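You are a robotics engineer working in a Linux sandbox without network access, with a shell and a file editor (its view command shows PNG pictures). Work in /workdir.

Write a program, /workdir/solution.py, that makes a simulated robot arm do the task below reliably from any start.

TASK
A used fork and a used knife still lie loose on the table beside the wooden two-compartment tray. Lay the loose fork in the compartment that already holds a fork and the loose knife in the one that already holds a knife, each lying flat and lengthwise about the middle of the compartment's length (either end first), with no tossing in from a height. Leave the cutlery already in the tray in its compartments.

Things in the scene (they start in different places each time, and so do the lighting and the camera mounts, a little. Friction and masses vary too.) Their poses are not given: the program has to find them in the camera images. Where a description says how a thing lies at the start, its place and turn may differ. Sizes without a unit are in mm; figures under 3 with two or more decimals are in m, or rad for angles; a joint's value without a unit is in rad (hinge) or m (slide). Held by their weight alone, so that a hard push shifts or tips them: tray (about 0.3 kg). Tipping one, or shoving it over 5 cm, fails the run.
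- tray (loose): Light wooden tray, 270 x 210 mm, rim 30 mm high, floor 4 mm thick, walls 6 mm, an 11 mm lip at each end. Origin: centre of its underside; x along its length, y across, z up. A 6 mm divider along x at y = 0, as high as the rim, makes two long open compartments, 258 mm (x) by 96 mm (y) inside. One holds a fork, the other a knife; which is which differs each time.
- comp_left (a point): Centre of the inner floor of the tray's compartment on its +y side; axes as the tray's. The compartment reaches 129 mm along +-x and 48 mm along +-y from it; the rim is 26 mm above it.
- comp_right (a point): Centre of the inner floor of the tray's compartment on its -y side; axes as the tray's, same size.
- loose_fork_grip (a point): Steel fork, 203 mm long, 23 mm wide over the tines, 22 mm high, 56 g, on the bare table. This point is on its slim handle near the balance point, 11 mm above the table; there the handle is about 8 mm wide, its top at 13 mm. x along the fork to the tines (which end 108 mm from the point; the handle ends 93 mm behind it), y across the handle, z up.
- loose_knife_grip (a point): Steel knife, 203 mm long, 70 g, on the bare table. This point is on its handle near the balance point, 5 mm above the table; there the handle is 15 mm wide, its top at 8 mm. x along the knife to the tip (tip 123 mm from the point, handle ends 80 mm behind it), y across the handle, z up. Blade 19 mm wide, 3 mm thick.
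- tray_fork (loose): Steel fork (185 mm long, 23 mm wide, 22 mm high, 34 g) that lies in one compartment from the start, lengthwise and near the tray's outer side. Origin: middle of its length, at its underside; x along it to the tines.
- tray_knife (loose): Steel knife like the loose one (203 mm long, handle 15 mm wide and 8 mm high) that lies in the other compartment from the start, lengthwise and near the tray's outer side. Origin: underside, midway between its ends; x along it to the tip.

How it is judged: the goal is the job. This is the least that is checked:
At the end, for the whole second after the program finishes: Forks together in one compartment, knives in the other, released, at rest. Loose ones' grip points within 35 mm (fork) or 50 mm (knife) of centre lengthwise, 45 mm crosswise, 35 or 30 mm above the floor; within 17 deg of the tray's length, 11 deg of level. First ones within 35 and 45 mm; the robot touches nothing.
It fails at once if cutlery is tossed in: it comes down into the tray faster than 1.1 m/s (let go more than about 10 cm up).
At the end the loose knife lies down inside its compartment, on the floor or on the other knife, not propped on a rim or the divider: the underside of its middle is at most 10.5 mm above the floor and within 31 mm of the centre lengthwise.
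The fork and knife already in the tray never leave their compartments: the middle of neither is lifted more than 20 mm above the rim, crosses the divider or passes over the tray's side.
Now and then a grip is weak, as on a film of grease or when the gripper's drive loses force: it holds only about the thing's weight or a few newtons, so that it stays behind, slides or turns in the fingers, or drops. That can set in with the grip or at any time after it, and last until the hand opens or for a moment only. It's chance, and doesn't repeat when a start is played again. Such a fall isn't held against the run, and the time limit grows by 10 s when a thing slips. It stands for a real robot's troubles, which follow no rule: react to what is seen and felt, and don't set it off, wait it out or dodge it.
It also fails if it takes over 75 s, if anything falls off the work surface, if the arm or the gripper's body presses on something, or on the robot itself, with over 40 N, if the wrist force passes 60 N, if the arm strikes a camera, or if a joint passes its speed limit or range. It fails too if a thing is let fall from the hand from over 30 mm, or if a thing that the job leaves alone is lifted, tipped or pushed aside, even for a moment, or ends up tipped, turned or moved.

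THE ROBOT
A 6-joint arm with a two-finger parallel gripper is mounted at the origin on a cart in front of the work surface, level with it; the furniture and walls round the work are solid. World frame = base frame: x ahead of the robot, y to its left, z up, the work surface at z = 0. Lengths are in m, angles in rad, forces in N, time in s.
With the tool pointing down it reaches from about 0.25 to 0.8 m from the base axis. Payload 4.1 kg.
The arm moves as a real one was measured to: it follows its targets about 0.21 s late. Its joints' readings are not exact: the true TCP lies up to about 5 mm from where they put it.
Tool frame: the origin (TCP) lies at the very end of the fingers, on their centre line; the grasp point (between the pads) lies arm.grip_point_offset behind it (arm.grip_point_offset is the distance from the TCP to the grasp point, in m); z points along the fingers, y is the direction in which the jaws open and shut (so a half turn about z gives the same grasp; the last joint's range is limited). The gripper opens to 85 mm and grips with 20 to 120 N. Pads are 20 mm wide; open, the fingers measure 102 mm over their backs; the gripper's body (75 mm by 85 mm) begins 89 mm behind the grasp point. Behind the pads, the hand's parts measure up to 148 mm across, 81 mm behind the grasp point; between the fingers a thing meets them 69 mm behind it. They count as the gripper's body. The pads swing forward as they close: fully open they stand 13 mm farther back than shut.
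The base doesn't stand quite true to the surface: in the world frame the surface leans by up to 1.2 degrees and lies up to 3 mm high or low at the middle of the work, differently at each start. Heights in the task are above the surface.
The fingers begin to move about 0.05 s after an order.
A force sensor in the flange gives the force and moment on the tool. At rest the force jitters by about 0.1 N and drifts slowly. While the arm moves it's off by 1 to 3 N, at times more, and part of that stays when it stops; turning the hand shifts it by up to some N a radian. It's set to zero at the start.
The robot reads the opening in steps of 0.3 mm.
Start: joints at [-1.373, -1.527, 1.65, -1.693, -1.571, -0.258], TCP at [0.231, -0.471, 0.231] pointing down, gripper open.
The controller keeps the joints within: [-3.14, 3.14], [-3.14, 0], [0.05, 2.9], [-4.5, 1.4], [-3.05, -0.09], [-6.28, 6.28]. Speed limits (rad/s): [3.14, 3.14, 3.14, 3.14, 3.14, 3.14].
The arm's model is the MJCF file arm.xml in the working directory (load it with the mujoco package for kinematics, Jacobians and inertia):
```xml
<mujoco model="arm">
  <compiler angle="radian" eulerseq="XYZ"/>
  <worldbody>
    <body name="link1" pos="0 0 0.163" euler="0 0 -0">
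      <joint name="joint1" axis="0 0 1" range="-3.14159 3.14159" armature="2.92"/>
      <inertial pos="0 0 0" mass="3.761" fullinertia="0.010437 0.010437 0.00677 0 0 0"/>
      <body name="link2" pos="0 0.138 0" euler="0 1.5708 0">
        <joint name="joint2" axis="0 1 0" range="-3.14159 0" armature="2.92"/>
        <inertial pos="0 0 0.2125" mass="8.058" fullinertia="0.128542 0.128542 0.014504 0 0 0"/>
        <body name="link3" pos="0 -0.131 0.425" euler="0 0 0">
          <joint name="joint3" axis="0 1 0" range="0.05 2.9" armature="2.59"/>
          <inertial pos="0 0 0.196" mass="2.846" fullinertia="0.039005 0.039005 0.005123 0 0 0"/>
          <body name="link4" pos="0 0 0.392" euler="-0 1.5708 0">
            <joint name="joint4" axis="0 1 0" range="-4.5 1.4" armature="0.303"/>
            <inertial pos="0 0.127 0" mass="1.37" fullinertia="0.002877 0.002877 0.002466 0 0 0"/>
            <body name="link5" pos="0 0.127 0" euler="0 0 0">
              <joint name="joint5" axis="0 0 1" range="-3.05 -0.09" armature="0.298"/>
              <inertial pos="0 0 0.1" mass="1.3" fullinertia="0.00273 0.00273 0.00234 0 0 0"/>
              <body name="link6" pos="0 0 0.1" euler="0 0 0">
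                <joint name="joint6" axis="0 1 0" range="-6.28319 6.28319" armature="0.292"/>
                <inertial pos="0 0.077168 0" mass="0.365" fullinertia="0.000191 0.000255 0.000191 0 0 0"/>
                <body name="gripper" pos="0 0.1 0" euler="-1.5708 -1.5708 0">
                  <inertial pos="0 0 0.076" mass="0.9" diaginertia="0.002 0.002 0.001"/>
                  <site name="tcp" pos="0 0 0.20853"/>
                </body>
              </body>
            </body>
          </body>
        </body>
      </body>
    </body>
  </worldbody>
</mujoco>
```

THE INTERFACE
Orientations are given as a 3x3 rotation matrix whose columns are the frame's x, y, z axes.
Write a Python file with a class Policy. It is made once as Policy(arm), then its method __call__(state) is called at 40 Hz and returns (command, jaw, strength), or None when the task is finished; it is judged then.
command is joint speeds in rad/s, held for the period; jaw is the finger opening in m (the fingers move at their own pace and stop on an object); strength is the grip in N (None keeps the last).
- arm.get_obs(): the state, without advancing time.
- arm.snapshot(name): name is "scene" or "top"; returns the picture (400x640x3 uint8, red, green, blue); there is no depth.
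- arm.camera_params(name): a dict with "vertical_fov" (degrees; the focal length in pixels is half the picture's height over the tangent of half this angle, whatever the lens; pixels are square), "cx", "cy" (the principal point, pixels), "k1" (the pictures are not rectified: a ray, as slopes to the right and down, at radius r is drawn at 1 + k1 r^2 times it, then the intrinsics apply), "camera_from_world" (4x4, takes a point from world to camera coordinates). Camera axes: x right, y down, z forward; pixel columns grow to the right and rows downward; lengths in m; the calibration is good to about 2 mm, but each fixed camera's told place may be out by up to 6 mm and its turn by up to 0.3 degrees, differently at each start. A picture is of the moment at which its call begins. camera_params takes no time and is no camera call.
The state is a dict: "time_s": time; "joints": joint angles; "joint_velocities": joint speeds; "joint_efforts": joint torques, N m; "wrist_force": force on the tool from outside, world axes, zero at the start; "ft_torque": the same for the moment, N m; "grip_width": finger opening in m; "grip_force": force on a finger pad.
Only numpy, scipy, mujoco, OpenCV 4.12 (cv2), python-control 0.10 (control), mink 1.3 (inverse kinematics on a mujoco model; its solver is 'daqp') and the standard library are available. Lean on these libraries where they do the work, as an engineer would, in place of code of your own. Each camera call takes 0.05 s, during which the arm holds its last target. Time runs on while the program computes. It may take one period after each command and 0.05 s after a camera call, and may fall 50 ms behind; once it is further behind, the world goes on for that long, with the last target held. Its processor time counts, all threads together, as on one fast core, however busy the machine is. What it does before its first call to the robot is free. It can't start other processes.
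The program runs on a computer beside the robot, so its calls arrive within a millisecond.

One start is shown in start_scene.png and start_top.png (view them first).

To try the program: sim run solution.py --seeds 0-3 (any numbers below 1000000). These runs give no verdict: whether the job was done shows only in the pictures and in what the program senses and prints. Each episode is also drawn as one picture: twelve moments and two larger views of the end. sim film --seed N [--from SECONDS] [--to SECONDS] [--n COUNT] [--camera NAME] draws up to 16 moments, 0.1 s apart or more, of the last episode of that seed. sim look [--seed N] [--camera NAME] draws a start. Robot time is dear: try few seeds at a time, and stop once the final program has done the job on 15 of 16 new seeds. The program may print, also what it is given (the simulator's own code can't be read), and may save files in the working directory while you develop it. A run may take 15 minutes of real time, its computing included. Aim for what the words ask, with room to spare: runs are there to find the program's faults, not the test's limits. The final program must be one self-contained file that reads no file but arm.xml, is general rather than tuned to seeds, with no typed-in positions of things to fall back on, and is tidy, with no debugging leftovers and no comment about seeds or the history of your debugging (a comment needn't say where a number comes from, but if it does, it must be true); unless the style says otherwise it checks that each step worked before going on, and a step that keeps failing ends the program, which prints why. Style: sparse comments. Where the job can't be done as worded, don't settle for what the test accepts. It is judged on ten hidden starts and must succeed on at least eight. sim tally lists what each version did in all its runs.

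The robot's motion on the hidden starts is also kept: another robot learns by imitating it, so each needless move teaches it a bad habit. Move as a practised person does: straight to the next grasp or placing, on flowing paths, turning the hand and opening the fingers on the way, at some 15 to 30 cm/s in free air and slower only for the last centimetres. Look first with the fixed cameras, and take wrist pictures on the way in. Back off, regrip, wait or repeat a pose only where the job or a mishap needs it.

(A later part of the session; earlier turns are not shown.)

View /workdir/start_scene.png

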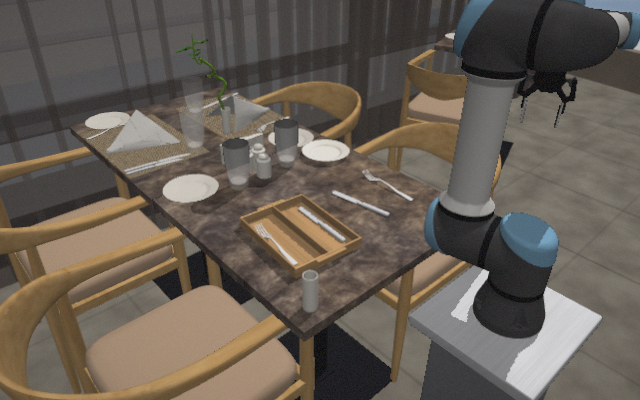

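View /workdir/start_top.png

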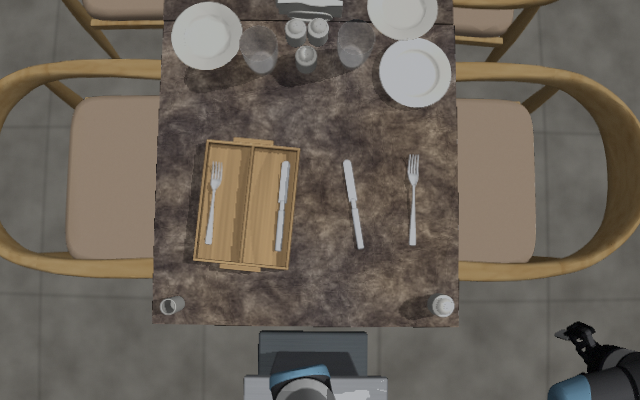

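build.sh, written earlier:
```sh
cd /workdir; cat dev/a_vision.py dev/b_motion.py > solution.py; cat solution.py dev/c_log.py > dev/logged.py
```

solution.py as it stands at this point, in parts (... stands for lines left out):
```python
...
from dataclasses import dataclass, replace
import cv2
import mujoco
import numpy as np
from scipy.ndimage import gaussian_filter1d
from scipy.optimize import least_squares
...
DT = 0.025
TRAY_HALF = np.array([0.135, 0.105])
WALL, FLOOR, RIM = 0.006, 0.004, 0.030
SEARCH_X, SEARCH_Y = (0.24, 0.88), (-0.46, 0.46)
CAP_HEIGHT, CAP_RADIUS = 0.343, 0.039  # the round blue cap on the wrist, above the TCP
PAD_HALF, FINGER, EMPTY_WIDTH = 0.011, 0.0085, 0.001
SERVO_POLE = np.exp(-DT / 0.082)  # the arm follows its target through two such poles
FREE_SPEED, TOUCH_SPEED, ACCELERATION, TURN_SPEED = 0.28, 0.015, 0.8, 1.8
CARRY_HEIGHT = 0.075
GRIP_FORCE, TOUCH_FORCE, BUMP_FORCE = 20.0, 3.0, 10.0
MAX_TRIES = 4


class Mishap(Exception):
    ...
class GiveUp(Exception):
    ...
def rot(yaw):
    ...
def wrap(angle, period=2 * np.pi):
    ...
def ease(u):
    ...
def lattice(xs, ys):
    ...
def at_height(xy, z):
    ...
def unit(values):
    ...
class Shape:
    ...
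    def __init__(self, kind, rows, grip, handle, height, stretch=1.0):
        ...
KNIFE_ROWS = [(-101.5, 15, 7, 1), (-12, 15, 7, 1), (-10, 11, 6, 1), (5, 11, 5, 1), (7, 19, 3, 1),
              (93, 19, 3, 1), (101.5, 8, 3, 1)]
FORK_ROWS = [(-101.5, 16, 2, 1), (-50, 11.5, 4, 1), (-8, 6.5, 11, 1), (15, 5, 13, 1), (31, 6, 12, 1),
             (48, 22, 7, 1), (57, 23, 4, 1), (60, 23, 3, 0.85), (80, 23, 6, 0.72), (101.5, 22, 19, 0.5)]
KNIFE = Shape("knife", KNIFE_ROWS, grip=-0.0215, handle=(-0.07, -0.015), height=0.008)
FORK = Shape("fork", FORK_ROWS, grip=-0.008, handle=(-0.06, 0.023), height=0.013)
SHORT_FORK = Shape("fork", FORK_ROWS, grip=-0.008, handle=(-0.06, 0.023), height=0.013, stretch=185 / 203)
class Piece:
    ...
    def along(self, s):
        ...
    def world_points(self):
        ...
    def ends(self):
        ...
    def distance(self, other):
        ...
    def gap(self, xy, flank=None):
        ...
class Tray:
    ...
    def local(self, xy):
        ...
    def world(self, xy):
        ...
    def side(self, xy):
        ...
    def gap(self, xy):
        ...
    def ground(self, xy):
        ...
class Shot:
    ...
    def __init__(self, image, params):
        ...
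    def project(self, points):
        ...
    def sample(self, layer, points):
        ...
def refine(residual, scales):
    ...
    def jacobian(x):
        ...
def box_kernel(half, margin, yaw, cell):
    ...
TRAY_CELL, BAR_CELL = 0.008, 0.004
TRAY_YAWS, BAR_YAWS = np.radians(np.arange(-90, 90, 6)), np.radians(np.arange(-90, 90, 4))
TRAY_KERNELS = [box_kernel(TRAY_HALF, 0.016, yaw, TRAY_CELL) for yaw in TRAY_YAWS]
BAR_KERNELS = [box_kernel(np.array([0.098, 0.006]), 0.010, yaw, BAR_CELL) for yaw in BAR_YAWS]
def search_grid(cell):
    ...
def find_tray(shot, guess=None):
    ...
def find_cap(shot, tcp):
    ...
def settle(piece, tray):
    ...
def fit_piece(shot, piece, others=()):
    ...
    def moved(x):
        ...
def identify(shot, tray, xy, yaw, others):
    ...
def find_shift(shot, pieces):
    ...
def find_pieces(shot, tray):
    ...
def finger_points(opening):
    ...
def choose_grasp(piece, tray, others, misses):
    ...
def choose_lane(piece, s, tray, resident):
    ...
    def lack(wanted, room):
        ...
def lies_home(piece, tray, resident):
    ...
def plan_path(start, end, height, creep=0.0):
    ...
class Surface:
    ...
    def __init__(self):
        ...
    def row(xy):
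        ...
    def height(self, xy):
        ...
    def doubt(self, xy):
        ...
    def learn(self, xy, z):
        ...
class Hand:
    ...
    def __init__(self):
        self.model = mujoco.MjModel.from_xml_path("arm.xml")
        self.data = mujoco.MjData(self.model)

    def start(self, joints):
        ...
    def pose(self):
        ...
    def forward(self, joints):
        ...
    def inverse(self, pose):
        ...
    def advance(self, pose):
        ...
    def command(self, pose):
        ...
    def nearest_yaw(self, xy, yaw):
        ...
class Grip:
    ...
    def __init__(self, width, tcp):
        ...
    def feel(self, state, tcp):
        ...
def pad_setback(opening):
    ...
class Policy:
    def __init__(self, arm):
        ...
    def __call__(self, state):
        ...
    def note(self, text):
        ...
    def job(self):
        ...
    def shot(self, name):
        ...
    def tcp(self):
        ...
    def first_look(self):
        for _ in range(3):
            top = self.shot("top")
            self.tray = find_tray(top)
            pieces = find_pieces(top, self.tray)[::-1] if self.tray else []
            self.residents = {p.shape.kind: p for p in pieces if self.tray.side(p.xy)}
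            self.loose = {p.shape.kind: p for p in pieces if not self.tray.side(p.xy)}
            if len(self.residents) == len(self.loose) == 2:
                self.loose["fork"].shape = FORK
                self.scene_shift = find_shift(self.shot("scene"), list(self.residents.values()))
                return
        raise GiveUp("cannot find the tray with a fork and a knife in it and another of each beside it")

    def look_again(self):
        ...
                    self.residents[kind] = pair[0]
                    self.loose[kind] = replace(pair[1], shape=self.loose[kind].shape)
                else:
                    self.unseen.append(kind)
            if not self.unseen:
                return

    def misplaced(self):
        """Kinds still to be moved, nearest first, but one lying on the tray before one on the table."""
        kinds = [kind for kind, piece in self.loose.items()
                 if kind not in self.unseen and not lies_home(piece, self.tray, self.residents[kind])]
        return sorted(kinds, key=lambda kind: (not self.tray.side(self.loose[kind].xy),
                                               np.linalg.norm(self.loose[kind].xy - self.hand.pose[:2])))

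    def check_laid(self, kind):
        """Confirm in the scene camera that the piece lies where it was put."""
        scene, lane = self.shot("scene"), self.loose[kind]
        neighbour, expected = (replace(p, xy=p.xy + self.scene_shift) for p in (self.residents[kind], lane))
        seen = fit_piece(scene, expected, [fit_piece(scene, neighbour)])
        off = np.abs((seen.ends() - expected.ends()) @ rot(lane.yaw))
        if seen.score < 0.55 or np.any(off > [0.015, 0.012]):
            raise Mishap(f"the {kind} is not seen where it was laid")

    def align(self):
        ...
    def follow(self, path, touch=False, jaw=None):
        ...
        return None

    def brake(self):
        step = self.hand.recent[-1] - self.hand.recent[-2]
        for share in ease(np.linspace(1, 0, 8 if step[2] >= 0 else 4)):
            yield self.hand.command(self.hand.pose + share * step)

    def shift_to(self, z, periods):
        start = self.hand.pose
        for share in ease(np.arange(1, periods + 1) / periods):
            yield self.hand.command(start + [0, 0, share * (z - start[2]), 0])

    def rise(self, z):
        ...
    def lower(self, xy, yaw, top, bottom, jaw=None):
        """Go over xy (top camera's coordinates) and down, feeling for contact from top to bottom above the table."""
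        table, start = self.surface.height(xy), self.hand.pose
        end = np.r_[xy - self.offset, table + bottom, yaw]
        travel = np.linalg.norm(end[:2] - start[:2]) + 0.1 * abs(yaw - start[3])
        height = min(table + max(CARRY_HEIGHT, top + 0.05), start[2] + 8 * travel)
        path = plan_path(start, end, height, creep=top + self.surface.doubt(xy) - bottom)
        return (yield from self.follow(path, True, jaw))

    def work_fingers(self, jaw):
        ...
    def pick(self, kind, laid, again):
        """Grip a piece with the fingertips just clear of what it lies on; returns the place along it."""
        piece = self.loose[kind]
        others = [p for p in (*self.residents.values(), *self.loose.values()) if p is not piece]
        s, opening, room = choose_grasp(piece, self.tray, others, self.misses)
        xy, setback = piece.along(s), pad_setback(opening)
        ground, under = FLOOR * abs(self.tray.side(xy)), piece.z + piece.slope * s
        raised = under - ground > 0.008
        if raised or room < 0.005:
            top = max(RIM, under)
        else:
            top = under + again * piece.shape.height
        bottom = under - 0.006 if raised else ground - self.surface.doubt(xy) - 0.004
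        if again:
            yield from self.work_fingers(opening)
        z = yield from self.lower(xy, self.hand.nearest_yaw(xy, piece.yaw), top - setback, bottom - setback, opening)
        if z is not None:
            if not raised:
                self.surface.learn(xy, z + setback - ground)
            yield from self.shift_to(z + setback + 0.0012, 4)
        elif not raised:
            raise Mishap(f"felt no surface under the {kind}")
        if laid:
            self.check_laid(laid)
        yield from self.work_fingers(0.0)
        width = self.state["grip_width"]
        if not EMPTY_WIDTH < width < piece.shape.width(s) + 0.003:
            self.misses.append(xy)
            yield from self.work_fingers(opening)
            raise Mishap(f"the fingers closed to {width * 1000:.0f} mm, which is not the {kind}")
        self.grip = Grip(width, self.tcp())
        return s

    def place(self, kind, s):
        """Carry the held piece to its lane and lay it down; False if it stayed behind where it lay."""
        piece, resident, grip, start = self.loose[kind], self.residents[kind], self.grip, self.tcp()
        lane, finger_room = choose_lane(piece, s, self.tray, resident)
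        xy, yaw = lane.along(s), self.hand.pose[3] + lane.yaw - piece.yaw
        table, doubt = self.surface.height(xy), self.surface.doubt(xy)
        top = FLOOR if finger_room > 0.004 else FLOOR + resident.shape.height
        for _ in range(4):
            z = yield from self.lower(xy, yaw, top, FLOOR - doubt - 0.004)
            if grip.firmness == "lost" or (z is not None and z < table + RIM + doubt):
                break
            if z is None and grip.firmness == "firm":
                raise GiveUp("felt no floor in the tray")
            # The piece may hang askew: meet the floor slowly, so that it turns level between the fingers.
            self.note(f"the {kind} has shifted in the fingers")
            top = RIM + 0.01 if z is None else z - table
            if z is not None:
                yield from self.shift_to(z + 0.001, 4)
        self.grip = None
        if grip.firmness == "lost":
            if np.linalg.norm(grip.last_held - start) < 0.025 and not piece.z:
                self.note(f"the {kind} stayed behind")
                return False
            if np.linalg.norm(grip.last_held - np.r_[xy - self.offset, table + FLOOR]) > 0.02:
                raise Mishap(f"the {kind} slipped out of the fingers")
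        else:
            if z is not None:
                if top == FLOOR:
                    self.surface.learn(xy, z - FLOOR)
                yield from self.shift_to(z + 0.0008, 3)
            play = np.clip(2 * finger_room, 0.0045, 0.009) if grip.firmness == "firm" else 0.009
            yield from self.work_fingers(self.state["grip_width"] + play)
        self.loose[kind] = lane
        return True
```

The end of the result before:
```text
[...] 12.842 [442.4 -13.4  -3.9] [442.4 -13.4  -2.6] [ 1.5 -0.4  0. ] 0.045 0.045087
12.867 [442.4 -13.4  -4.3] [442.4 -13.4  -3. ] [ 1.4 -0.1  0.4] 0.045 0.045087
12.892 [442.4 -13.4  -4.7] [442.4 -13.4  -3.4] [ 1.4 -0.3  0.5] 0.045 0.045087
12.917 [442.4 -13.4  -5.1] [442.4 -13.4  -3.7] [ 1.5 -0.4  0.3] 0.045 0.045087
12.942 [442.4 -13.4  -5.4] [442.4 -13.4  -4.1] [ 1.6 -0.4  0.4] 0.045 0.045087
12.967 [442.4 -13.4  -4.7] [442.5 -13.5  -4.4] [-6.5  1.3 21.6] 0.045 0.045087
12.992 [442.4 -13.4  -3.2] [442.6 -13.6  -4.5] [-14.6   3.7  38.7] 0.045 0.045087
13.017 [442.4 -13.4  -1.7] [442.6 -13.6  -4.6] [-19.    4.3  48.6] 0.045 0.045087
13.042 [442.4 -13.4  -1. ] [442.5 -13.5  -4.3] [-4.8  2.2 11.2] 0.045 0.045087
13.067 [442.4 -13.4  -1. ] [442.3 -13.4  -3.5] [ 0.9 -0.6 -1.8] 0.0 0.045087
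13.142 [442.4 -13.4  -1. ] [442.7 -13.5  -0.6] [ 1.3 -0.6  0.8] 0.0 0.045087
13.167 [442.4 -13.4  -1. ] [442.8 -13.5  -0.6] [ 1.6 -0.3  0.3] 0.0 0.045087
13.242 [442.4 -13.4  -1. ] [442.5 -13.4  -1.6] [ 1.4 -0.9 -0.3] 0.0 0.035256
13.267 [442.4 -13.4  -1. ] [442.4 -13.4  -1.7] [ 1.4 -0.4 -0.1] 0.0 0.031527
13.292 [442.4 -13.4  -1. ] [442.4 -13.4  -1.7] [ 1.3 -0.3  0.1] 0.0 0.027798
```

```bash
cd /workdir; python - <<'E'
p='/workdir/dev/a_vision.py';s=open(p).read()
s=s.replace("0.28, 0.015, 0.8, 1.8","0.28, 0.013, 0.8, 1.8")
open(p,'w').write(s)
p='/workdir/dev/b_motion.py';s=open(p).read()
a=s.index("    def shift_to(");b=s.index("    def rise(")
s=s[:a]+'''    def ease_off(self, z):
        """Take the pressure off a contact at once."""
        start = self.hand.pose
        for share in (0.45, 0.75, 0.93, 1.0):
            yield self.hand.command(start + [0, 0, share * (z - start[2]), 0])

'''+s[b:]
s=s.replace("shift_to(z + setback + 0.0012, 4)","ease_off(z + setback + 0.001)").replace("shift_to(z + 0.001, 4)","ease_off(z + 0.001)").replace("shift_to(z + 0.0008, 3)","ease_off(z + 0.0008)")
s=s.replace("top + 0.05)","top + 0.035)")
a=s.index("        if laid:\n");b=s.index("        self.grip = Grip(")
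s=s[:a]+'''        yield from self.work_fingers(0.0)
        width = self.state["grip_width"]
        try:
            if not EMPTY_WIDTH < width < piece.shape.width(s) + 0.003:
                self.misses.append(xy)
                raise Mishap(f"the fingers closed to {width * 1000:.0f} mm, which is not the {kind}")
            if laid:  # only now is the hand sure to be out of the camera's way
                self.check_laid(laid)
        except Mishap:
            yield from self.work_fingers(opening)
            raise
'''+s[b:]
a=s.index("    def misplaced(");b=s.index("    def check_laid(")
s=s[:a]+'''    def misplaced(self):
        """Kinds still to be moved: one lying in the other's compartment first, otherwise the nearest."""
        def order(kind):
            xy = self.loose[kind].xy
            in_the_way = self.tray.side(xy) == -self.tray.side(self.residents[kind].xy)
            return not in_the_way, np.linalg.norm(xy - self.hand.pose[:2])

        return sorted((kind for kind, piece in self.loose.items()
                       if kind not in self.unseen and not lies_home(piece, self.tray, self.residents[kind])), key=order)

'''+s[b:]
s=s.replace('''self.loose = {p.shape.kind: p for p in pieces if not self.tray.side(p.xy)}
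''','''self.loose = {p.shape.kind: p for p in pieces if not self.tray.side(p.xy)}
''')
open(p,'w').write(s)
E
sh dev/build.sh; cat solution.py; awk 'length>120' solution.py; python -m pyflakes solution.py
```

```text
"""Lay the loose fork and knife beside their like in the two-compartment tray."""
from dataclasses import dataclass, replace

import cv2
import mujoco
import numpy as np
from scipy.ndimage import gaussian_filter1d
from scipy.optimize import least_squares

cv2.setNumThreads(1)

DT = 0.025
TRAY_HALF = np.array([0.135, 0.105])
WALL, FLOOR, RIM = 0.006, 0.004, 0.030
SEARCH_X, SEARCH_Y = (0.24, 0.88), (-0.46, 0.46)
CAP_HEIGHT, CAP_RADIUS = 0.343, 0.039  # the round blue cap on the wrist, above the TCP
PAD_HALF, FINGER, EMPTY_WIDTH = 0.011, 0.0085, 0.001
SERVO_POLE = np.exp(-DT / 0.082)  # the arm follows its target through two such poles
FREE_SPEED, TOUCH_SPEED, ACCELERATION, TURN_SPEED = 0.28, 0.013, 0.8, 1.8
CARRY_HEIGHT = 0.075
GRIP_FORCE, TOUCH_FORCE, BUMP_FORCE = 20.0, 3.0, 10.0
MAX_TRIES = 4


class Mishap(Exception):
    """A step went wrong in a way that a fresh look and another try may mend."""


class GiveUp(Exception):
    pass


def rot(yaw):
    c, s = np.cos(yaw), np.sin(yaw)
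    return np.array([[c, -s], [s, c]])


def wrap(angle, period=2 * np.pi):
    return (angle + period / 2) % period - period / 2


def ease(u):
    u = np.clip(u, 0, 1)
    return u * u * (3 - 2 * u)


def lattice(xs, ys):
    return np.stack(np.meshgrid(xs, ys, indexing="ij"), axis=-1)


def at_height(xy, z):
    return np.concatenate([xy, np.broadcast_to(z, xy.shape[:-1])[..., None]], axis=-1)


def unit(values):
    values = values - values.mean()
    return values / (np.linalg.norm(values) + 1e-9)


class Shape:
    """Outline of a piece; rows are (place along it, width, height of top, share that is steel), in mm."""

    def __init__(self, kind, rows, grip, handle, height, stretch=1.0):
        self.kind, self.grip, self.handle, self.height = kind, grip, handle, height
        s, width, top, fill = np.array(rows, float).T
        s, width, top = s * stretch / 1000, width / 1000, top / 1000
        self.half = s[-1]
        self.width = lambda at: np.interp(at, s, width)
        grid = lattice(np.linspace(-0.112, 0.112, 113), np.linspace(-0.018, 0.018, 19))
        along, across = grid[..., 0], np.abs(grid[..., 1])
        inside = np.minimum(self.width(along) / 2 - across, self.half - np.abs(along))
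        self.mask = (np.clip(inside / 0.003 + 0.5, 0, 1) * np.interp(along, s, fill)).astype("f4")
        self.points = at_height(grid, np.interp(along, s, top))


KNIFE_ROWS = [(-101.5, 15, 7, 1), (-12, 15, 7, 1), (-10, 11, 6, 1), (5, 11, 5, 1), (7, 19, 3, 1),
              (93, 19, 3, 1), (101.5, 8, 3, 1)]
FORK_ROWS = [(-101.5, 16, 2, 1), (-50, 11.5, 4, 1), (-8, 6.5, 11, 1), (15, 5, 13, 1), (31, 6, 12, 1),
             (48, 22, 7, 1), (57, 23, 4, 1), (60, 23, 3, 0.85), (80, 23, 6, 0.72), (101.5, 22, 19, 0.5)]
KNIFE = Shape("knife", KNIFE_ROWS, grip=-0.0215, handle=(-0.07, -0.015), height=0.008)
FORK = Shape("fork", FORK_ROWS, grip=-0.008, handle=(-0.06, 0.023), height=0.013)
SHORT_FORK = Shape("fork", FORK_ROWS, grip=-0.008, handle=(-0.06, 0.023), height=0.013, stretch=185 / 203)


@dataclass
class Piece:
    """Pose of the underside of a piece's middle; slope is the rise per length towards its tip."""
    shape: Shape
    xy: np.ndarray
    yaw: float
    z: float = 0.0
    slope: float = 0.0
    score: float = 0.0

    def along(self, s):
        return self.xy + np.multiply.outer(s, rot(self.yaw)[:, 0])

    def world_points(self):
        p = self.shape.points
        xy = (p[..., :2] * [1 / np.hypot(1, self.slope), 1]) @ rot(self.yaw).T + self.xy
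        return at_height(xy, self.z + p[..., 2] + p[..., 0] * np.sin(np.arctan(self.slope)))

    def ends(self):
        return self.along(np.array([-1, 1]) * self.shape.half)

    def distance(self, other):
        return np.linalg.norm(self.ends() - other.ends(), axis=1).max()

    def gap(self, xy, flank=None):
        """Distance from points to the outline, negative inside it or, given a flank (+1 or -1), past it."""
        local = (xy - self.xy) @ rot(self.yaw)
        across = np.abs(local[..., 1]) if flank is None else flank * local[..., 1]
        return np.maximum(across - self.shape.width(local[..., 0]) / 2, np.abs(local[..., 0]) - self.shape.half)


@dataclass
class Tray:
    xy: np.ndarray
    yaw: float

    def local(self, xy):
        return (xy - self.xy) @ rot(self.yaw)

    def world(self, xy):
        return xy @ rot(self.yaw).T + self.xy

    def side(self, xy):
        """+1 or -1 for the compartment that a point is in, 0 outside the tray."""
        local = self.local(xy)
        return int(np.sign(local[1])) if np.all(np.abs(local) < TRAY_HALF) else 0

    def gap(self, xy):
        """Distance from points to the nearest wall or the divider, negative on them."""
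        local = np.abs(self.local(xy))
        outside = (local - TRAY_HALF).max(axis=-1)
        return np.maximum(outside, np.minimum(-outside - WALL, local[..., 1] - WALL / 2))

    def ground(self, xy):
        inside = np.all(np.abs(self.local(xy)) < TRAY_HALF, axis=-1)
        return np.where(self.gap(xy) < 0, RIM, FLOOR * inside)


class Shot:
    """One picture, as maps of how much each pixel looks like wood, steel and the arm's blue caps."""

    def __init__(self, image, params):
        self.pose = np.asarray(params["camera_from_world"], float)
        self.eye = np.linalg.inv(self.pose)[:3, 3]
        self.focal = image.shape[0] / 2 / np.tan(np.radians(params["vertical_fov"]) / 2)
        self.centre, self.k1 = np.array([params["cx"], params["cy"]]), params["k1"]
        r, g, b = cv2.split(cv2.GaussianBlur(image.astype("f4"), (0, 0), 0.6))
        self.wood = (r + g - 2 * b) / (r + g + b + 10)
        self.cyan = (g + b - 2 * r) / (r + g + b + 30)
        self.steel = 100 * np.log(b + 20) - 400 * self.wood

    def project(self, points):
        cam = points @ self.pose[:3, :3].T + self.pose[:3, 3]
        ray = cam[..., :2] / cam[..., 2:]
        return ray * (1 + self.k1 * (ray ** 2).sum(-1, keepdims=True)) * self.focal + self.centre

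    def sample(self, layer, points):
        return cv2.remap(layer, self.project(points).astype("f4"), None, cv2.INTER_LINEAR,
                         borderMode=cv2.BORDER_REPLICATE)


def refine(residual, scales):
    """Least squares over steps of the given sizes, with slopes taken wide enough to span pixels."""
    scales = np.array(scales)

    def jacobian(x):
        here = residual(x * scales)
        return np.stack([(residual((x + d) * scales) - here) / 0.3 for d in 0.3 * np.eye(len(x))], axis=1)

    fit = least_squares(lambda x: residual(x * scales), np.zeros(len(scales)), jacobian,
                        method="lm", x_scale=1.0, max_nfev=8, ftol=2e-3)
    return fit.x * scales, 1 - fit.cost


def box_kernel(half, margin, yaw, cell):
    """Mean over a rectangle less the mean over a band around it."""
    n = int(np.hypot(*(half + margin)) / cell) + 1
    cells = np.arange(-n, n + 1) * cell
    out = (np.abs(lattice(cells, cells) @ rot(yaw)) - half).max(axis=-1)
    core = np.clip(0.5 - out / cell, 0, 1)
    band = np.clip(0.5 - (out - margin) / cell, 0, 1) - core
    return (core / core.sum() - band / band.sum()).astype("f4")


TRAY_CELL, BAR_CELL = 0.008, 0.004
TRAY_YAWS, BAR_YAWS = np.radians(np.arange(-90, 90, 6)), np.radians(np.arange(-90, 90, 4))
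TRAY_KERNELS = [box_kernel(TRAY_HALF, 0.016, yaw, TRAY_CELL) for yaw in TRAY_YAWS]
BAR_KERNELS = [box_kernel(np.array([0.098, 0.006]), 0.010, yaw, BAR_CELL) for yaw in BAR_YAWS]


def search_grid(cell):
    return lattice(np.arange(*SEARCH_X, cell), np.arange(*SEARCH_Y, cell))


def find_tray(shot, guess=None):
    if guess is None:
        grid = search_grid(TRAY_CELL)
        wood = cv2.morphologyEx(shot.sample(shot.wood, at_height(grid, RIM)), cv2.MORPH_CLOSE, np.ones((5, 5)))
        wood = np.maximum(wood - np.median(wood), 0)
        scores = np.array([cv2.filter2D(wood, -1, k, borderType=cv2.BORDER_CONSTANT) for k in TRAY_KERNELS])
        k, i, j = np.unravel_index(scores.argmax(), scores.shape)
        guess = Tray(grid[i, j], TRAY_YAWS[k])

    # Cross-sections of the outer edge, clear of the lips.
    hx, hy = TRAY_HALF
    spots = [((x, sign * hy), (0, sign)) for sign in (-1, 1) for x in np.linspace(-0.12, 0.12, 16)]
    spots += [((sign * hx, side * y), (sign, 0)) for sign in (-1, 1) for side in (-1, 1)
              for y in np.linspace(0.06, 0.095, 4)]
    spot, normal = np.array(spots, float).transpose(1, 0, 2)
    tray = guess
    for reach in (0.014, 0.006):
        steps = np.arange(-reach, reach, 0.0005)
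        lines = tray.world(spot[:, None] + normal[:, None] * steps[:, None])
        facing = ((shot.eye[:2] - tray.world(spot)) @ rot(tray.yaw) * normal).sum(axis=1) > 0
        wood = shot.sample(shot.wood, at_height(lines, np.where(facing, 0, RIM)[:, None]))
        wood = np.maximum(wood, wood[:, -1:])
        fall = wood[:, :-6] - wood[:, 6:]
        offset, clear = steps[fall.argmax(axis=1) + 3], fall.max(axis=1) > 0.02
        rows = np.column_stack([normal, spot[:, 0] * normal[:, 1] - spot[:, 1] * normal[:, 0]])
        fit = least_squares(lambda x: (rows @ x - offset) * clear, np.zeros(3), lambda x: rows * clear[:, None],
                            loss="soft_l1", f_scale=0.0007, max_nfev=12)
        tray = Tray(tray.world(fit.x[:2]), tray.yaw + fit.x[2])
    return tray if np.mean(clear & (np.abs(fit.fun) < 0.003)) > 0.5 else None


def find_cap(shot, tcp):
    """Where the camera puts the wrist, less where the joints put it."""
    grid = lattice(*[np.arange(-60, 61) * 0.001] * 2)
    cyan = shot.sample(shot.cyan, at_height(grid + tcp[:2], tcp[2] + CAP_HEIGHT))
    blue = cyan > 0.6 * np.median(cyan[45:76, 45:76])
    labels = cv2.connectedComponents(cv2.morphologyEx(blue.astype("u1"), cv2.MORPH_OPEN, np.ones((7, 7))))[1]
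    disc = grid[labels == labels[60, 60]]
    if not labels[60, 60] or abs(np.sqrt(len(disc) / np.pi) * 0.001 - CAP_RADIUS) > 0.002:
        return None
    return disc.mean(axis=0)


def settle(piece, tray):
    """Give a piece the height and slope at which it rests on the table or the tray."""
    s = np.linspace(-1, 1, 67) * (piece.shape.half - 0.004)
    ground, arm = tray.ground(piece.along(s)), s - piece.shape.grip
    slopes = np.linspace(-0.5, 0.5, 101)
    heights = (ground - slopes[:, None] * arm).max(axis=1)
    k = np.argmin(heights + 1e-6 * np.abs(slopes))
    return replace(piece, z=heights[k] - slopes[k] * piece.shape.grip, slope=slopes[k])


def fit_piece(shot, piece, others=()):
    """Refine a piece's place and turn, ignoring the pixels that other pieces explain."""
    xy = piece.world_points()[..., :2]
    keep = np.ones(xy.shape[:2], bool)
    for other in others:
        keep &= other.gap(xy) > 0.003
    if piece.shape.mask[keep].sum() < 0.3 * piece.shape.mask.sum():
        return replace(piece, score=0.0)
    model = unit(piece.shape.mask[keep])

    def moved(x):
        return replace(piece, xy=piece.xy + rot(piece.yaw) @ x[:2], yaw=piece.yaw + x[2])

    x, score = refine(lambda x: unit(shot.sample(shot.steel, moved(x).world_points())[keep]) - model,
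                      (0.002, 0.001, 0.015))
    return replace(moved(x), score=score)


def identify(shot, tray, xy, yaw, others):
    """The kind, end and pose that best explain a bright bar."""
    grid = lattice(np.arange(-76, 77) * 0.002, np.arange(-13, 14) * 0.002)
    z = settle(Piece(KNIFE, xy, yaw), tray).z + 0.006
    best = {}
    for turn in yaw + np.radians([-2.5, 0, 2.5]):
        points = grid @ rot(turn).T + xy
        patch = shot.sample(shot.steel, at_height(points, z))
        for other in others:
            patch[other.gap(points) < 0.003] = np.percentile(patch, 30)
        for shape in (KNIFE, FORK, SHORT_FORK):
            for end in (1, -1):
                match = cv2.matchTemplate(patch, shape.mask[::end].copy(), cv2.TM_CCOEFF_NORMED)
                _, score, _, (j, i) = cv2.minMaxLoc(match)
                if score > best.get((shape, end), Piece(shape, xy, 0, score=-2)).score:
                    best[shape, end] = Piece(shape, points[i + 56, j + 9], turn + (end < 0) * np.pi, score=score)
    leaders = sorted(best.values(), key=lambda p: -p.score)[:2]
    if leaders[0].score < 0.45:
        return leaders[0]
    fits = [fit_piece(shot, settle(p, tray), others) for p in leaders]
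    return settle(max(fits, key=lambda p: p.score), tray)


def find_shift(shot, pieces):
    """The shift that carries pieces found in another camera onto this picture."""
    shifts = lattice(*[np.arange(-0.024, 0.025, 0.006)] * 2).reshape(-1, 2)
    clouds = [(p.world_points()[::4], unit(p.shape.mask[::4])) for p in pieces]
    scores = [sum(np.vdot(unit(shot.sample(shot.steel, points + np.r_[shift, 0])), mask) for points, mask in clouds)
              for shift in shifts]
    shift = shifts[np.argmax(scores)]
    return np.mean([fit_piece(shot, replace(p, xy=p.xy + shift)).xy - p.xy for p in pieces], axis=0)


def find_pieces(shot, tray):
    """All the cutlery in the top picture, best match first."""
    grid = search_grid(BAR_CELL)
    steel = shot.sample(shot.steel, at_height(grid, 0.008))
    thin = cv2.morphologyEx(steel, cv2.MORPH_TOPHAT, cv2.getStructuringElement(cv2.MORPH_ELLIPSE, (13, 13)))
    scores = np.array([cv2.filter2D(np.minimum(thin, 110), -1, k) for k in BAR_KERNELS])
    pieces = []
    for _ in range(12):
        k, i, j = np.unravel_index(scores.argmax(), scores.shape)
        if scores[k, i, j] < 12 or sum(p.score > 0.85 for p in pieces) == 4:
            break
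        piece = identify(shot, tray, grid[i, j], BAR_YAWS[k], pieces)
        bar = Piece(KNIFE, grid[i, j], BAR_YAWS[k])
        if piece.score > 0.68:
            pieces.append(piece)
            bar = piece
        near = np.abs((grid - bar.xy) @ rot(bar.yaw))
        alike = np.abs(wrap(BAR_YAWS - bar.yaw, np.pi)) < 0.3
        for layer in np.flatnonzero(alike):
            scores[layer][(near[..., 0] < 0.16) & (near[..., 1] < 0.011)] = 0
    return sorted(pieces, key=lambda p: -p.score)


def finger_points(opening):
    """Corners and edge midpoints of both fingertips, about the TCP."""
    across = opening / 2 + np.array([0, FINGER])
    return lattice(np.linspace(-PAD_HALF, PAD_HALF, 3), np.r_[-across, across]).reshape(-1, 2)


def choose_grasp(piece, tray, others, misses):
    """Place along the handle and finger opening that leave most room, near the balance point, and that room."""
    shape, best = piece.shape, None
    places = shape.grip + np.arange(-10, 7) * 0.005
    for s in places[(places > shape.handle[0]) & (places < shape.handle[1])]:
        xy, under = piece.along(s), piece.z + piece.slope * s
        drawback = 0.06 * abs(s - shape.grip) + 0.005 * sum(np.linalg.norm(xy - miss) < 0.012 for miss in misses)
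        for play in (0.015, 0.012, 0.009, 0.006, 0.004):
            opening = shape.width(s) + 2 * play
            span = lattice([-PAD_HALF, 0, PAD_HALF], np.linspace(-1, 1, 15) * (opening / 2 + FINGER))
            span = span @ rot(piece.yaw).T + xy
            wall = tray.gap(span).min() if under < RIM - 0.002 else play
< truncated lines 344-451 >
...lf, joints):
        self.target = np.array(joints, float)
        point, axes = self.forward(joints)
        self.recent = [np.r_[point, np.arctan2(axes[1, 0], axes[0, 0])]] * 3

    @property
    def pose(self):
        return self.recent[-1]

    def forward(self, joints):
        self.data.qpos[:] = joints
        mujoco.mj_kinematics(self.model, self.data)
        return self.data.site_xpos[0].copy(), self.data.site_xmat[0].reshape(3, 3).copy()

    def inverse(self, pose):
        c, s = np.cos(pose[3]), np.sin(pose[3])
        goal = np.array([[c, s, 0], [s, -c, 0], [0, 0, -1]])
        joints, jac = self.target, np.zeros((6, 6))
        for _ in range(3):
            point, axes = self.forward(joints)
            mujoco.mj_comPos(self.model, self.data)
            mujoco.mj_jacSite(self.model, self.data, jac[:3], jac[3:], 0)
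            error = np.r_[pose[:3] - point, 0.5 * np.cross(axes.T, goal.T).sum(axis=0)]
            joints = joints + jac.T @ np.linalg.solve(jac @ jac.T + 1e-4 * np.eye(6), error)
        return np.clip(joints, *self.model.jnt_range.T)

    def advance(self, pose):
        self.recent = self.recent[1:] + [np.array(pose)]

    def command(self, pose):
        self.advance(pose)
        older, old, new = self.recent
        lead = (new - 2 * SERVO_POLE * old + SERVO_POLE ** 2 * older) / (1 - SERVO_POLE) ** 2
        speeds = (self.inverse(lead) - self.target) / DT
        speeds /= max(1, np.abs(speeds).max() / 2.8)
        self.target = self.target + speeds * DT
        return speeds

    def nearest_yaw(self, xy, yaw):
        """Of the two equal grasps, the one that turns the wrist least on the way to xy."""
        x, y, _, now = self.pose
        swing = now + np.arctan2(xy[1], xy[0]) - np.arctan2(y, x)
        yaw = swing + wrap(yaw - swing, np.pi)
        return yaw if abs(yaw) < 3.0 else yaw - np.copysign(np.pi, yaw)


class Grip:
    """What the fingers feel of a held piece: firm, loosened at some time, or lost."""

    def __init__(self, width, tcp):
        self.width, self.last_held, self.firmness = width, tcp, "firm"

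    def feel(self, state, tcp):
        if state["grip_width"] < EMPTY_WIDTH:
            self.firmness = "lost"
        elif self.firmness != "lost":
            self.last_held = tcp
            if state["grip_force"] < GRIP_FORCE / 2 or abs(state["grip_width"] - self.width) > 0.001:
                self.firmness = "loosened"


def pad_setback(opening):
    """How far the fingertips stand behind the TCP at this opening."""
    return 0.0572 - np.sqrt(0.0575 ** 2 - (opening / 2 - 0.0057) ** 2)


class Policy:
    def __init__(self, arm):
        self.arm, self.hand, self.surface = arm, Hand(), Surface()
        self.jaw = 0.085
        self.offset = np.zeros(2)  # top camera's coordinates less the arm's
        self.aligned = False
        self.scene_shift = np.zeros(2)  # scene camera's coordinates less the top camera's
        self.tray, self.residents, self.loose, self.unseen = None, {}, {}, []
        self.state, self.forces = None, []
        self.grip, self.misses = None, []
        self.steps = self.job()

    def __call__(self, state):
        self.state = state
        self.forces = self.forces[-9:] + [state["wrist_force"][2]]
        if self.grip:
            self.grip.feel(state, self.tcp())
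        try:
            return next(self.steps), self.jaw, GRIP_FORCE
        except StopIteration:
            print("Done: both pieces lie in their compartments.")
        except GiveUp as reason:
            print(f"Stopped: {reason}.")
        return None

    def note(self, text):
        print(f"{self.state['time_s']:.1f} s: {text}")

    def job(self):
        self.hand.start(self.state["joints"])
        self.first_look()
        tries = dict.fromkeys(self.loose, 0)
        todo, laid, again = self.misplaced(), None, False
        while todo:
            kind = todo[0]
            tries[kind] += 1
            if tries[kind] > MAX_TRIES:
                raise GiveUp(f"the {kind} is not in place after {MAX_TRIES} tries")
            try:
                s = yield from self.pick(kind, laid, again)
                again = not (yield from self.place(kind, s))
                laid = None if again else todo.pop(0)
                if not todo:
                    yield from self.rise(0.11)
                    self.check_laid(kind)
            except Mishap as mishap:
                self.note(mishap)
                yield from self.look_again()
                todo, laid, again = self.misplaced(), None, False
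        if self.unseen:
            raise GiveUp(f"cannot see the {' and the '.join(self.unseen)} any more")

    def shot(self, name):
        return Shot(self.arm.snapshot(name), self.arm.camera_params(name))

    def tcp(self):
        return self.hand.forward(self.state["joints"])[0]

    def first_look(self):
        for _ in range(3):
            top = self.shot("top")
            self.tray = find_tray(top)
            pieces = find_pieces(top, self.tray)[::-1] if self.tray else []
            self.residents = {p.shape.kind: p for p in pieces if self.tray.side(p.xy)}
            self.loose = {p.shape.kind: p for p in pieces if not self.tray.side(p.xy)}
            if len(self.residents) == len(self.loose) == 2:
                self.loose["fork"].shape = FORK
                self.scene_shift = find_shift(self.shot("scene"), list(self.residents.values()))
                return
        raise GiveUp("cannot find the tray with a fork and a knife in it and another of each beside it")

    def look_again(self):
        """Draw the arm back out of the top camera's view and find everything anew."""
        for swing in (0.0, -0.8):
            x, y, _, yaw = self.hand.pose
            bearing = np.clip(np.arctan2(y, x) + swing, -1.2, 0.6)
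            yield from self.follow(plan_path(self.hand.pose, np.r_[0.31 * rot(bearing)[:, 0], 0.21, yaw], 0.16))
            top = self.shot("top")
            self.tray = find_tray(top, self.tray) or find_tray(top) or self.tray
            pieces, self.unseen = find_pieces(top, self.tray), []
            for kind, resident in self.residents.items():
                pair = sorted([p for p in pieces if p.shape.kind == kind][:2], key=resident.distance)
                if len(pair) == 2:
                    self.residents[kind] = pair[0]
                    self.loose[kind] = replace(pair[1], shape=self.loose[kind].shape)
                else:
                    self.unseen.append(kind)
            if not self.unseen:
                return

    def misplaced(self):
        """Kinds still to be moved: one lying in the other's compartment first, otherwise the nearest."""
        def order(kind):
            xy = self.loose[kind].xy
            in_the_way = self.tray.side(xy) == -self.tray.side(self.residents[kind].xy)
            return not in_the_way, np.linalg.norm(xy - self.hand.pose[:2])

        return sorted((kind for kind, piece in self.loose.items()
                       if kind not in self.unseen and not lies_home(piece, self.tray, self.residents[kind])), key=order)

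    def check_laid(self, kind):
        """Confirm in the scene camera that the piece lies where it was put."""
        scene, lane = self.shot("scene"), self.loose[kind]
        neighbour, expected = (replace(p, xy=p.xy + self.scene_shift) for p in (self.residents[kind], lane))
        seen = fit_piece(scene, expected, [fit_piece(scene, neighbour)])
        off = np.abs((seen.ends() - expected.ends()) @ rot(lane.yaw))
        if seen.score < 0.55 or np.any(off > [0.015, 0.012]):
            raise Mishap(f"the {kind} is not seen where it was laid")

    def align(self):
        """Measure the top camera's offset from the arm on the wrist; returns the change to the path."""
        offset = find_cap(self.shot("top"), self.tcp())
        if offset is None:
            return np.zeros(2)
        change, self.offset, self.aligned = self.offset - offset, offset, True
        return change

    def follow(self, path, touch=False, jaw=None):
        """Run along a path until it ends or the grip changes, opening to jaw once above the rim.

        With touch, align on the way in if not yet done, stop at contact and return the TCP's height there.
        """
        path, i, free_force = path.copy(), 0, self.forces[-1]
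        to_go = np.linalg.norm(path[:, :2] - path[-1, :2], axis=1)
        near = int(np.argmax(to_go < 0.025)) if touch else len(path)
        firmness = self.grip and self.grip.firmness
        while i < len(path):
            if self.grip and self.grip.firmness != firmness:
                yield from self.brake()
                break
            if jaw and path[i, 2] > self.surface.height(path[i, :2]) + RIM + 0.015:
                self.jaw = jaw
            if i > near and path[i, 2] < path[i - 1, 2]:
                creeping = path[i - 1, 2] - path[i, 2] < 0.04 * DT
                jump = self.forces[-1] - np.median(self.forces[:7])
                if jump > (TOUCH_FORCE if creeping else BUMP_FORCE) or self.forces[-1] - free_force > 2 * BUMP_FORCE:
                    return self.tcp()[2]
            if i == near and not self.aligned:
                path[i:, :2] += np.outer(ease(np.arange(len(path) - i) / 14), self.align())
                for pose in path[i:i + 2]:  # the camera call took two periods
                    self.hand.advance(pose)
                i += 2
            yield self.hand.command(path[i])
            i += 1
        return None

    def brake(self):
        step = self.hand.recent[-1] - self.hand.recent[-2]
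        for share in ease(np.linspace(1, 0, 8 if step[2] >= 0 else 4)):
            yield self.hand.command(self.hand.pose + share * step)

    def ease_off(self, z):
        """Take the pressure off a contact at once."""
        start = self.hand.pose
        for share in (0.45, 0.75, 0.93, 1.0):
            yield self.hand.command(start + [0, 0, share * (z - start[2]), 0])

    def rise(self, z):
        yield from self.follow(plan_path(self.hand.pose, np.r_[self.hand.pose[:2], z, self.hand.pose[3]], z))

    def lower(self, xy, yaw, top, bottom, jaw=None):
        """Go over xy (top camera's coordinates) and down, feeling for contact from top to bottom above the table."""
        table, start = self.surface.height(xy), self.hand.pose
        end = np.r_[xy - self.offset, table + bottom, yaw]
        travel = np.linalg.norm(end[:2] - start[:2]) + 0.1 * abs(yaw - start[3])
        height = min(table + max(CARRY_HEIGHT, top + 0.035), start[2] + 8 * travel)
        path = plan_path(start, end, height, creep=top + self.surface.doubt(xy) - bottom)
        return (yield from self.follow(path, True, jaw))

    def work_fingers(self, jaw):
        """Stand still until the fingers have stopped, using the pause for a sharp picture of the wrist."""
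        self.jaw = jaw
        for _ in range(2):
            yield self.hand.command(self.hand.pose)
        self.align()
        for _ in range(40):
            before = self.arm.get_obs()["grip_width"]
            yield self.hand.command(self.hand.pose)
            if abs(self.state["grip_width"] - before) < 0.0005:
                return

    def pick(self, kind, laid, again):
        """Grip a piece with the fingertips just clear of what it lies on; returns the place along it."""
        piece = self.loose[kind]
        others = [p for p in (*self.residents.values(), *self.loose.values()) if p is not piece]
        s, opening, room = choose_grasp(piece, self.tray, others, self.misses)
        xy, setback = piece.along(s), pad_setback(opening)
        ground, under = FLOOR * abs(self.tray.side(xy)), piece.z + piece.slope * s
        raised = under - ground > 0.008
        if raised or room < 0.005:
            top = max(RIM, under)
        else:
            top = under + again * piece.shape.height
        bottom = under - 0.006 if raised else ground - self.surface.doubt(xy) - 0.004
        if again:
            yield from self.work_fingers(opening)
        z = yield from self.lower(xy, self.hand.nearest_yaw(xy, piece.yaw), top - setback, bottom - setback, opening)
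        if z is not None:
            if not raised:
                self.surface.learn(xy, z + setback - ground)
            yield from self.ease_off(z + setback + 0.001)
        elif not raised:
            raise Mishap(f"felt no surface under the {kind}")
        yield from self.work_fingers(0.0)
        width = self.state["grip_width"]
        try:
            if not EMPTY_WIDTH < width < piece.shape.width(s) + 0.003:
                self.misses.append(xy)
                raise Mishap(f"the fingers closed to {width * 1000:.0f} mm, which is not the {kind}")
            if laid:  # only now is the hand sure to be out of the camera's way
                self.check_laid(laid)
        except Mishap:
            yield from self.work_fingers(opening)
            raise
        self.grip = Grip(width, self.tcp())
        return s

    def place(self, kind, s):
        """Carry the held piece to its lane and lay it down; False if it stayed behind where it lay."""
        piece, resident, grip, start = self.loose[kind], self.residents[kind], self.grip, self.tcp()
        lane, finger_room = choose_lane(piece, s, self.tray, resident)
        xy, yaw = lane.along(s), self.hand.pose[3] + lane.yaw - piece.yaw
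        table, doubt = self.surface.height(xy), self.surface.doubt(xy)
        top = FLOOR if finger_room > 0.004 else FLOOR + resident.shape.height
        for _ in range(4):
            z = yield from self.lower(xy, yaw, top, FLOOR - doubt - 0.004)
            if grip.firmness == "lost" or (z is not None and z < table + RIM + doubt):
                break
            if z is None and grip.firmness == "firm":
                raise GiveUp("felt no floor in the tray")
            # The piece may hang askew: meet the floor slowly, so that it turns level between the fingers.
            self.note(f"the {kind} has shifted in the fingers")
            top = RIM + 0.01 if z is None else z - table
            if z is not None:
                yield from self.ease_off(z + 0.001)
        self.grip = None
        if grip.firmness == "lost":
            if np.linalg.norm(grip.last_held - start) < 0.025 and not piece.z:
                self.note(f"the {kind} stayed behind")
                return False
            if np.linalg.norm(grip.last_held - np.r_[xy - self.offset, table + FLOOR]) > 0.02:
                raise Mishap(f"the {kind} slipped out of the fingers")
        else:
            if z is not None:
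                if top == FLOOR:
                    self.surface.learn(xy, z - FLOOR)
                yield from self.ease_off(z + 0.0008)
            play = np.clip(2 * finger_room, 0.0045, 0.009) if grip.firmness == "firm" else 0.009
            yield from self.work_fingers(self.state["grip_width"] + play)
        self.loose[kind] = lane
        return True
```

```bash
cd /workdir; cp solution.py dev/prev.py; python - <<'E'
p='/workdir/dev/a_vision.py';s=open(p).read()
s=s.replace("import mujoco\n","import mink\nimport mujoco\n")
s=s.replace('''    def distance(self, other):
        return np.linalg.norm(self.ends() - other.ends(), axis=1).max()
''','''    def distance(self, other):
        return np.linalg.norm(self.xy - other.xy)
''')
s=s.replace('''class GiveUp(Exception):
    pass''','''class GiveUp(Exception):
    """The job cannot go on."""''')
s=s.replace('''rows are (place along it, width, height of top, share that is steel), in mm."""''','''rows are (place along it, width, height of top, share that is steel), in mm.

    grip is the balance point and handle the stretch that may be gripped, both measured from the middle.
    """''')
s=s.replace("height, stretch=1.0)","height, scale=1.0)").replace("s * stretch /","s * scale /").replace("stretch=185","scale=185")
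open(p,'w').write(s)
p='/workdir/dev/b_motion.py';s=open(p).read()
s=s.replace('''        self.model = mujoco.MjModel.from_xml_path("arm.xml")
        self.data = mujoco.MjData(self.model)
''','''        self.chain = mink.Configuration(mujoco.MjModel.from_xml_path("arm.xml"))
        self.task = mink.FrameTask("tcp", "site", position_cost=1.0, orientation_cost=1.0)
        self.limits = [mink.ConfigurationLimit(self.chain.model)]
        self.target, self.recent = None, []
''')
a=s.index("    def forward(");b=s.index("    def advance(")
s=s[:a]+'''    def forward(self, joints):
        self.chain.update(np.asarray(joints))
        frame = self.chain.get_transform_frame_to_world("tcp", "site")
        return frame.translation().copy(), frame.rotation().as_matrix()

    def inverse(self, pose):
        down = mink.SO3.from_z_radians(pose[3]) @ mink.SO3.from_x_radians(np.pi)
        self.task.set_target(mink.SE3.from_rotation_and_translation(down, pose[:3]))
        self.chain.update(self.target)
        for _ in range(3):
            speeds = mink.solve_ik(self.chain, [self.task], DT, "daqp", damping=1e-4, limits=self.limits)
            self.chain.integrate_inplace(speeds, DT)
        return self.chain.q

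'''+s[b:]
s=s.replace('''        return sorted((kind for kind, piece in self.loose.items()
                       if kind not in self.unseen and not lies_home(piece, self.tray, self.residents[kind])), key=order)
''','''        seen = [kind for kind in self.loose if kind not in self.unseen]
        return sorted((k for k in seen if not lies_home(self.loose[k], self.tray, self.residents[k])), key=order)
''')
open(p,'w').write(s)
E
sh dev/build.sh; OMP_NUM_THREADS=1 python - <<'E'
import sys,time,numpy as np;sys.path.insert(0,'dev')
import solution as S,prev as Q
q=np.array([-1.3731,-1.527096,1.649604,-1.6932,-1.5708,-0.258108]);a,b=S.Hand(),Q.Hand();a.start(q);b.start(q)
P=S.plan_path(a.pose,np.array([.68,-.25,0,1.4]),.075,.02);t=time.process_time();A=[a.command(p) for p in P];t=time.process_time()-t
print(np.abs(np.array(A)-[b.command(p) for p in P]).max(),t/len(P),a.forward(a.target)[0])
E
sim run solution.py --seeds 1000-1007
```

```text
1.356358581006134e-08 0.00020198080459770112 [ 6.80000000e-01 -2.50000000e-01  1.17455485e-04]
seed 1000: ran (16.22 s, 0.22 s of it while the program computed)
  peaks (forces smoothed over 0.04 s; joint_speed as a share of its limit): {'wrist_N': 16.35, 'joint_speed': 0.22}
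  printed:
    7.7 s: the knife has shifted in the fingers
    Done: both pieces lie in their compartments.
seed 1001: ran (16.77 s, 0.23 s of it while the program computed)
  peaks (forces smoothed over 0.04 s; joint_speed as a share of its limit): {'wrist_N': 24.34, 'joint_speed': 0.27}
  printed:
    Done: both pieces lie in their compartments.
seed 1002: ran (15.46 s, 0.23 s of it while the program computed)
  peaks (forces smoothed over 0.04 s; joint_speed as a share of its limit): {'wrist_N': 14.4, 'joint_speed': 0.22}
  printed:
    Done: both pieces lie in their compartments.
seed 1003: ran (15.31 s, 0.23 s of it while the program computed)
  peaks (forces smoothed over 0.04 s; joint_speed as a share of its limit): {'wrist_N': 14.21, 'joint_speed': 0.23}
  printed:
    Done: both pieces lie in their compartments.
seed 1004: ran (14.06 s, 0.21 s of it while the program computed)
  peaks (forces smoothed over 0.04 s; joint_speed as a share of its limit): {'wrist_N': 17.69, 'joint_speed': 0.22}
  printed:
    Done: both pieces lie in their compartments.
seed 1005: ran (15.67 s, 0.2 s of it while the program computed)
  peaks (forces smoothed over 0.04 s; joint_speed as a share of its limit): {'wrist_N': 16.65, 'joint_speed': 0.22}
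  printed:
    Done: both pieces lie in their compartments.
seed 1006: ran (15.38 s, 0.21 s of it while the program computed)
  peaks (forces smoothed over 0.04 s; joint_speed as a share of its limit): {'wrist_N': 16.64, 'joint_speed': 0.21}
  printed:
    Done: both pieces lie in their compartments.
seed 1007: ran (15.39 s, 0.24 s of it while the program computed)
  peaks (forces smoothed over 0.04 s; joint_speed as a share of its limit): {'wrist_N': 17.91, 'joint_speed': 0.23}
  printed:
    Done: both pieces lie in their compartments.
seed 1000 drawn, picture: /workdir/pics/film_49_1000.png
seed 1001 drawn, picture: /workdir/pics/film_49_1001.png
seed 1002 drawn, picture: /workdir/pics/film_49_1002.png
seed 1003 drawn, picture: /workdir/pics/film_49_1003.png
seed 1004 drawn, picture: /workdir/pics/film_49_1004.png
seed 1005 drawn, picture: /workdir/pics/film_49_1005.png
seed 1006 drawn, picture: /workdir/pics/film_49_1006.png
seed 1007 drawn, picture: /workdir/pics/film_49_1007.png
8 run
```

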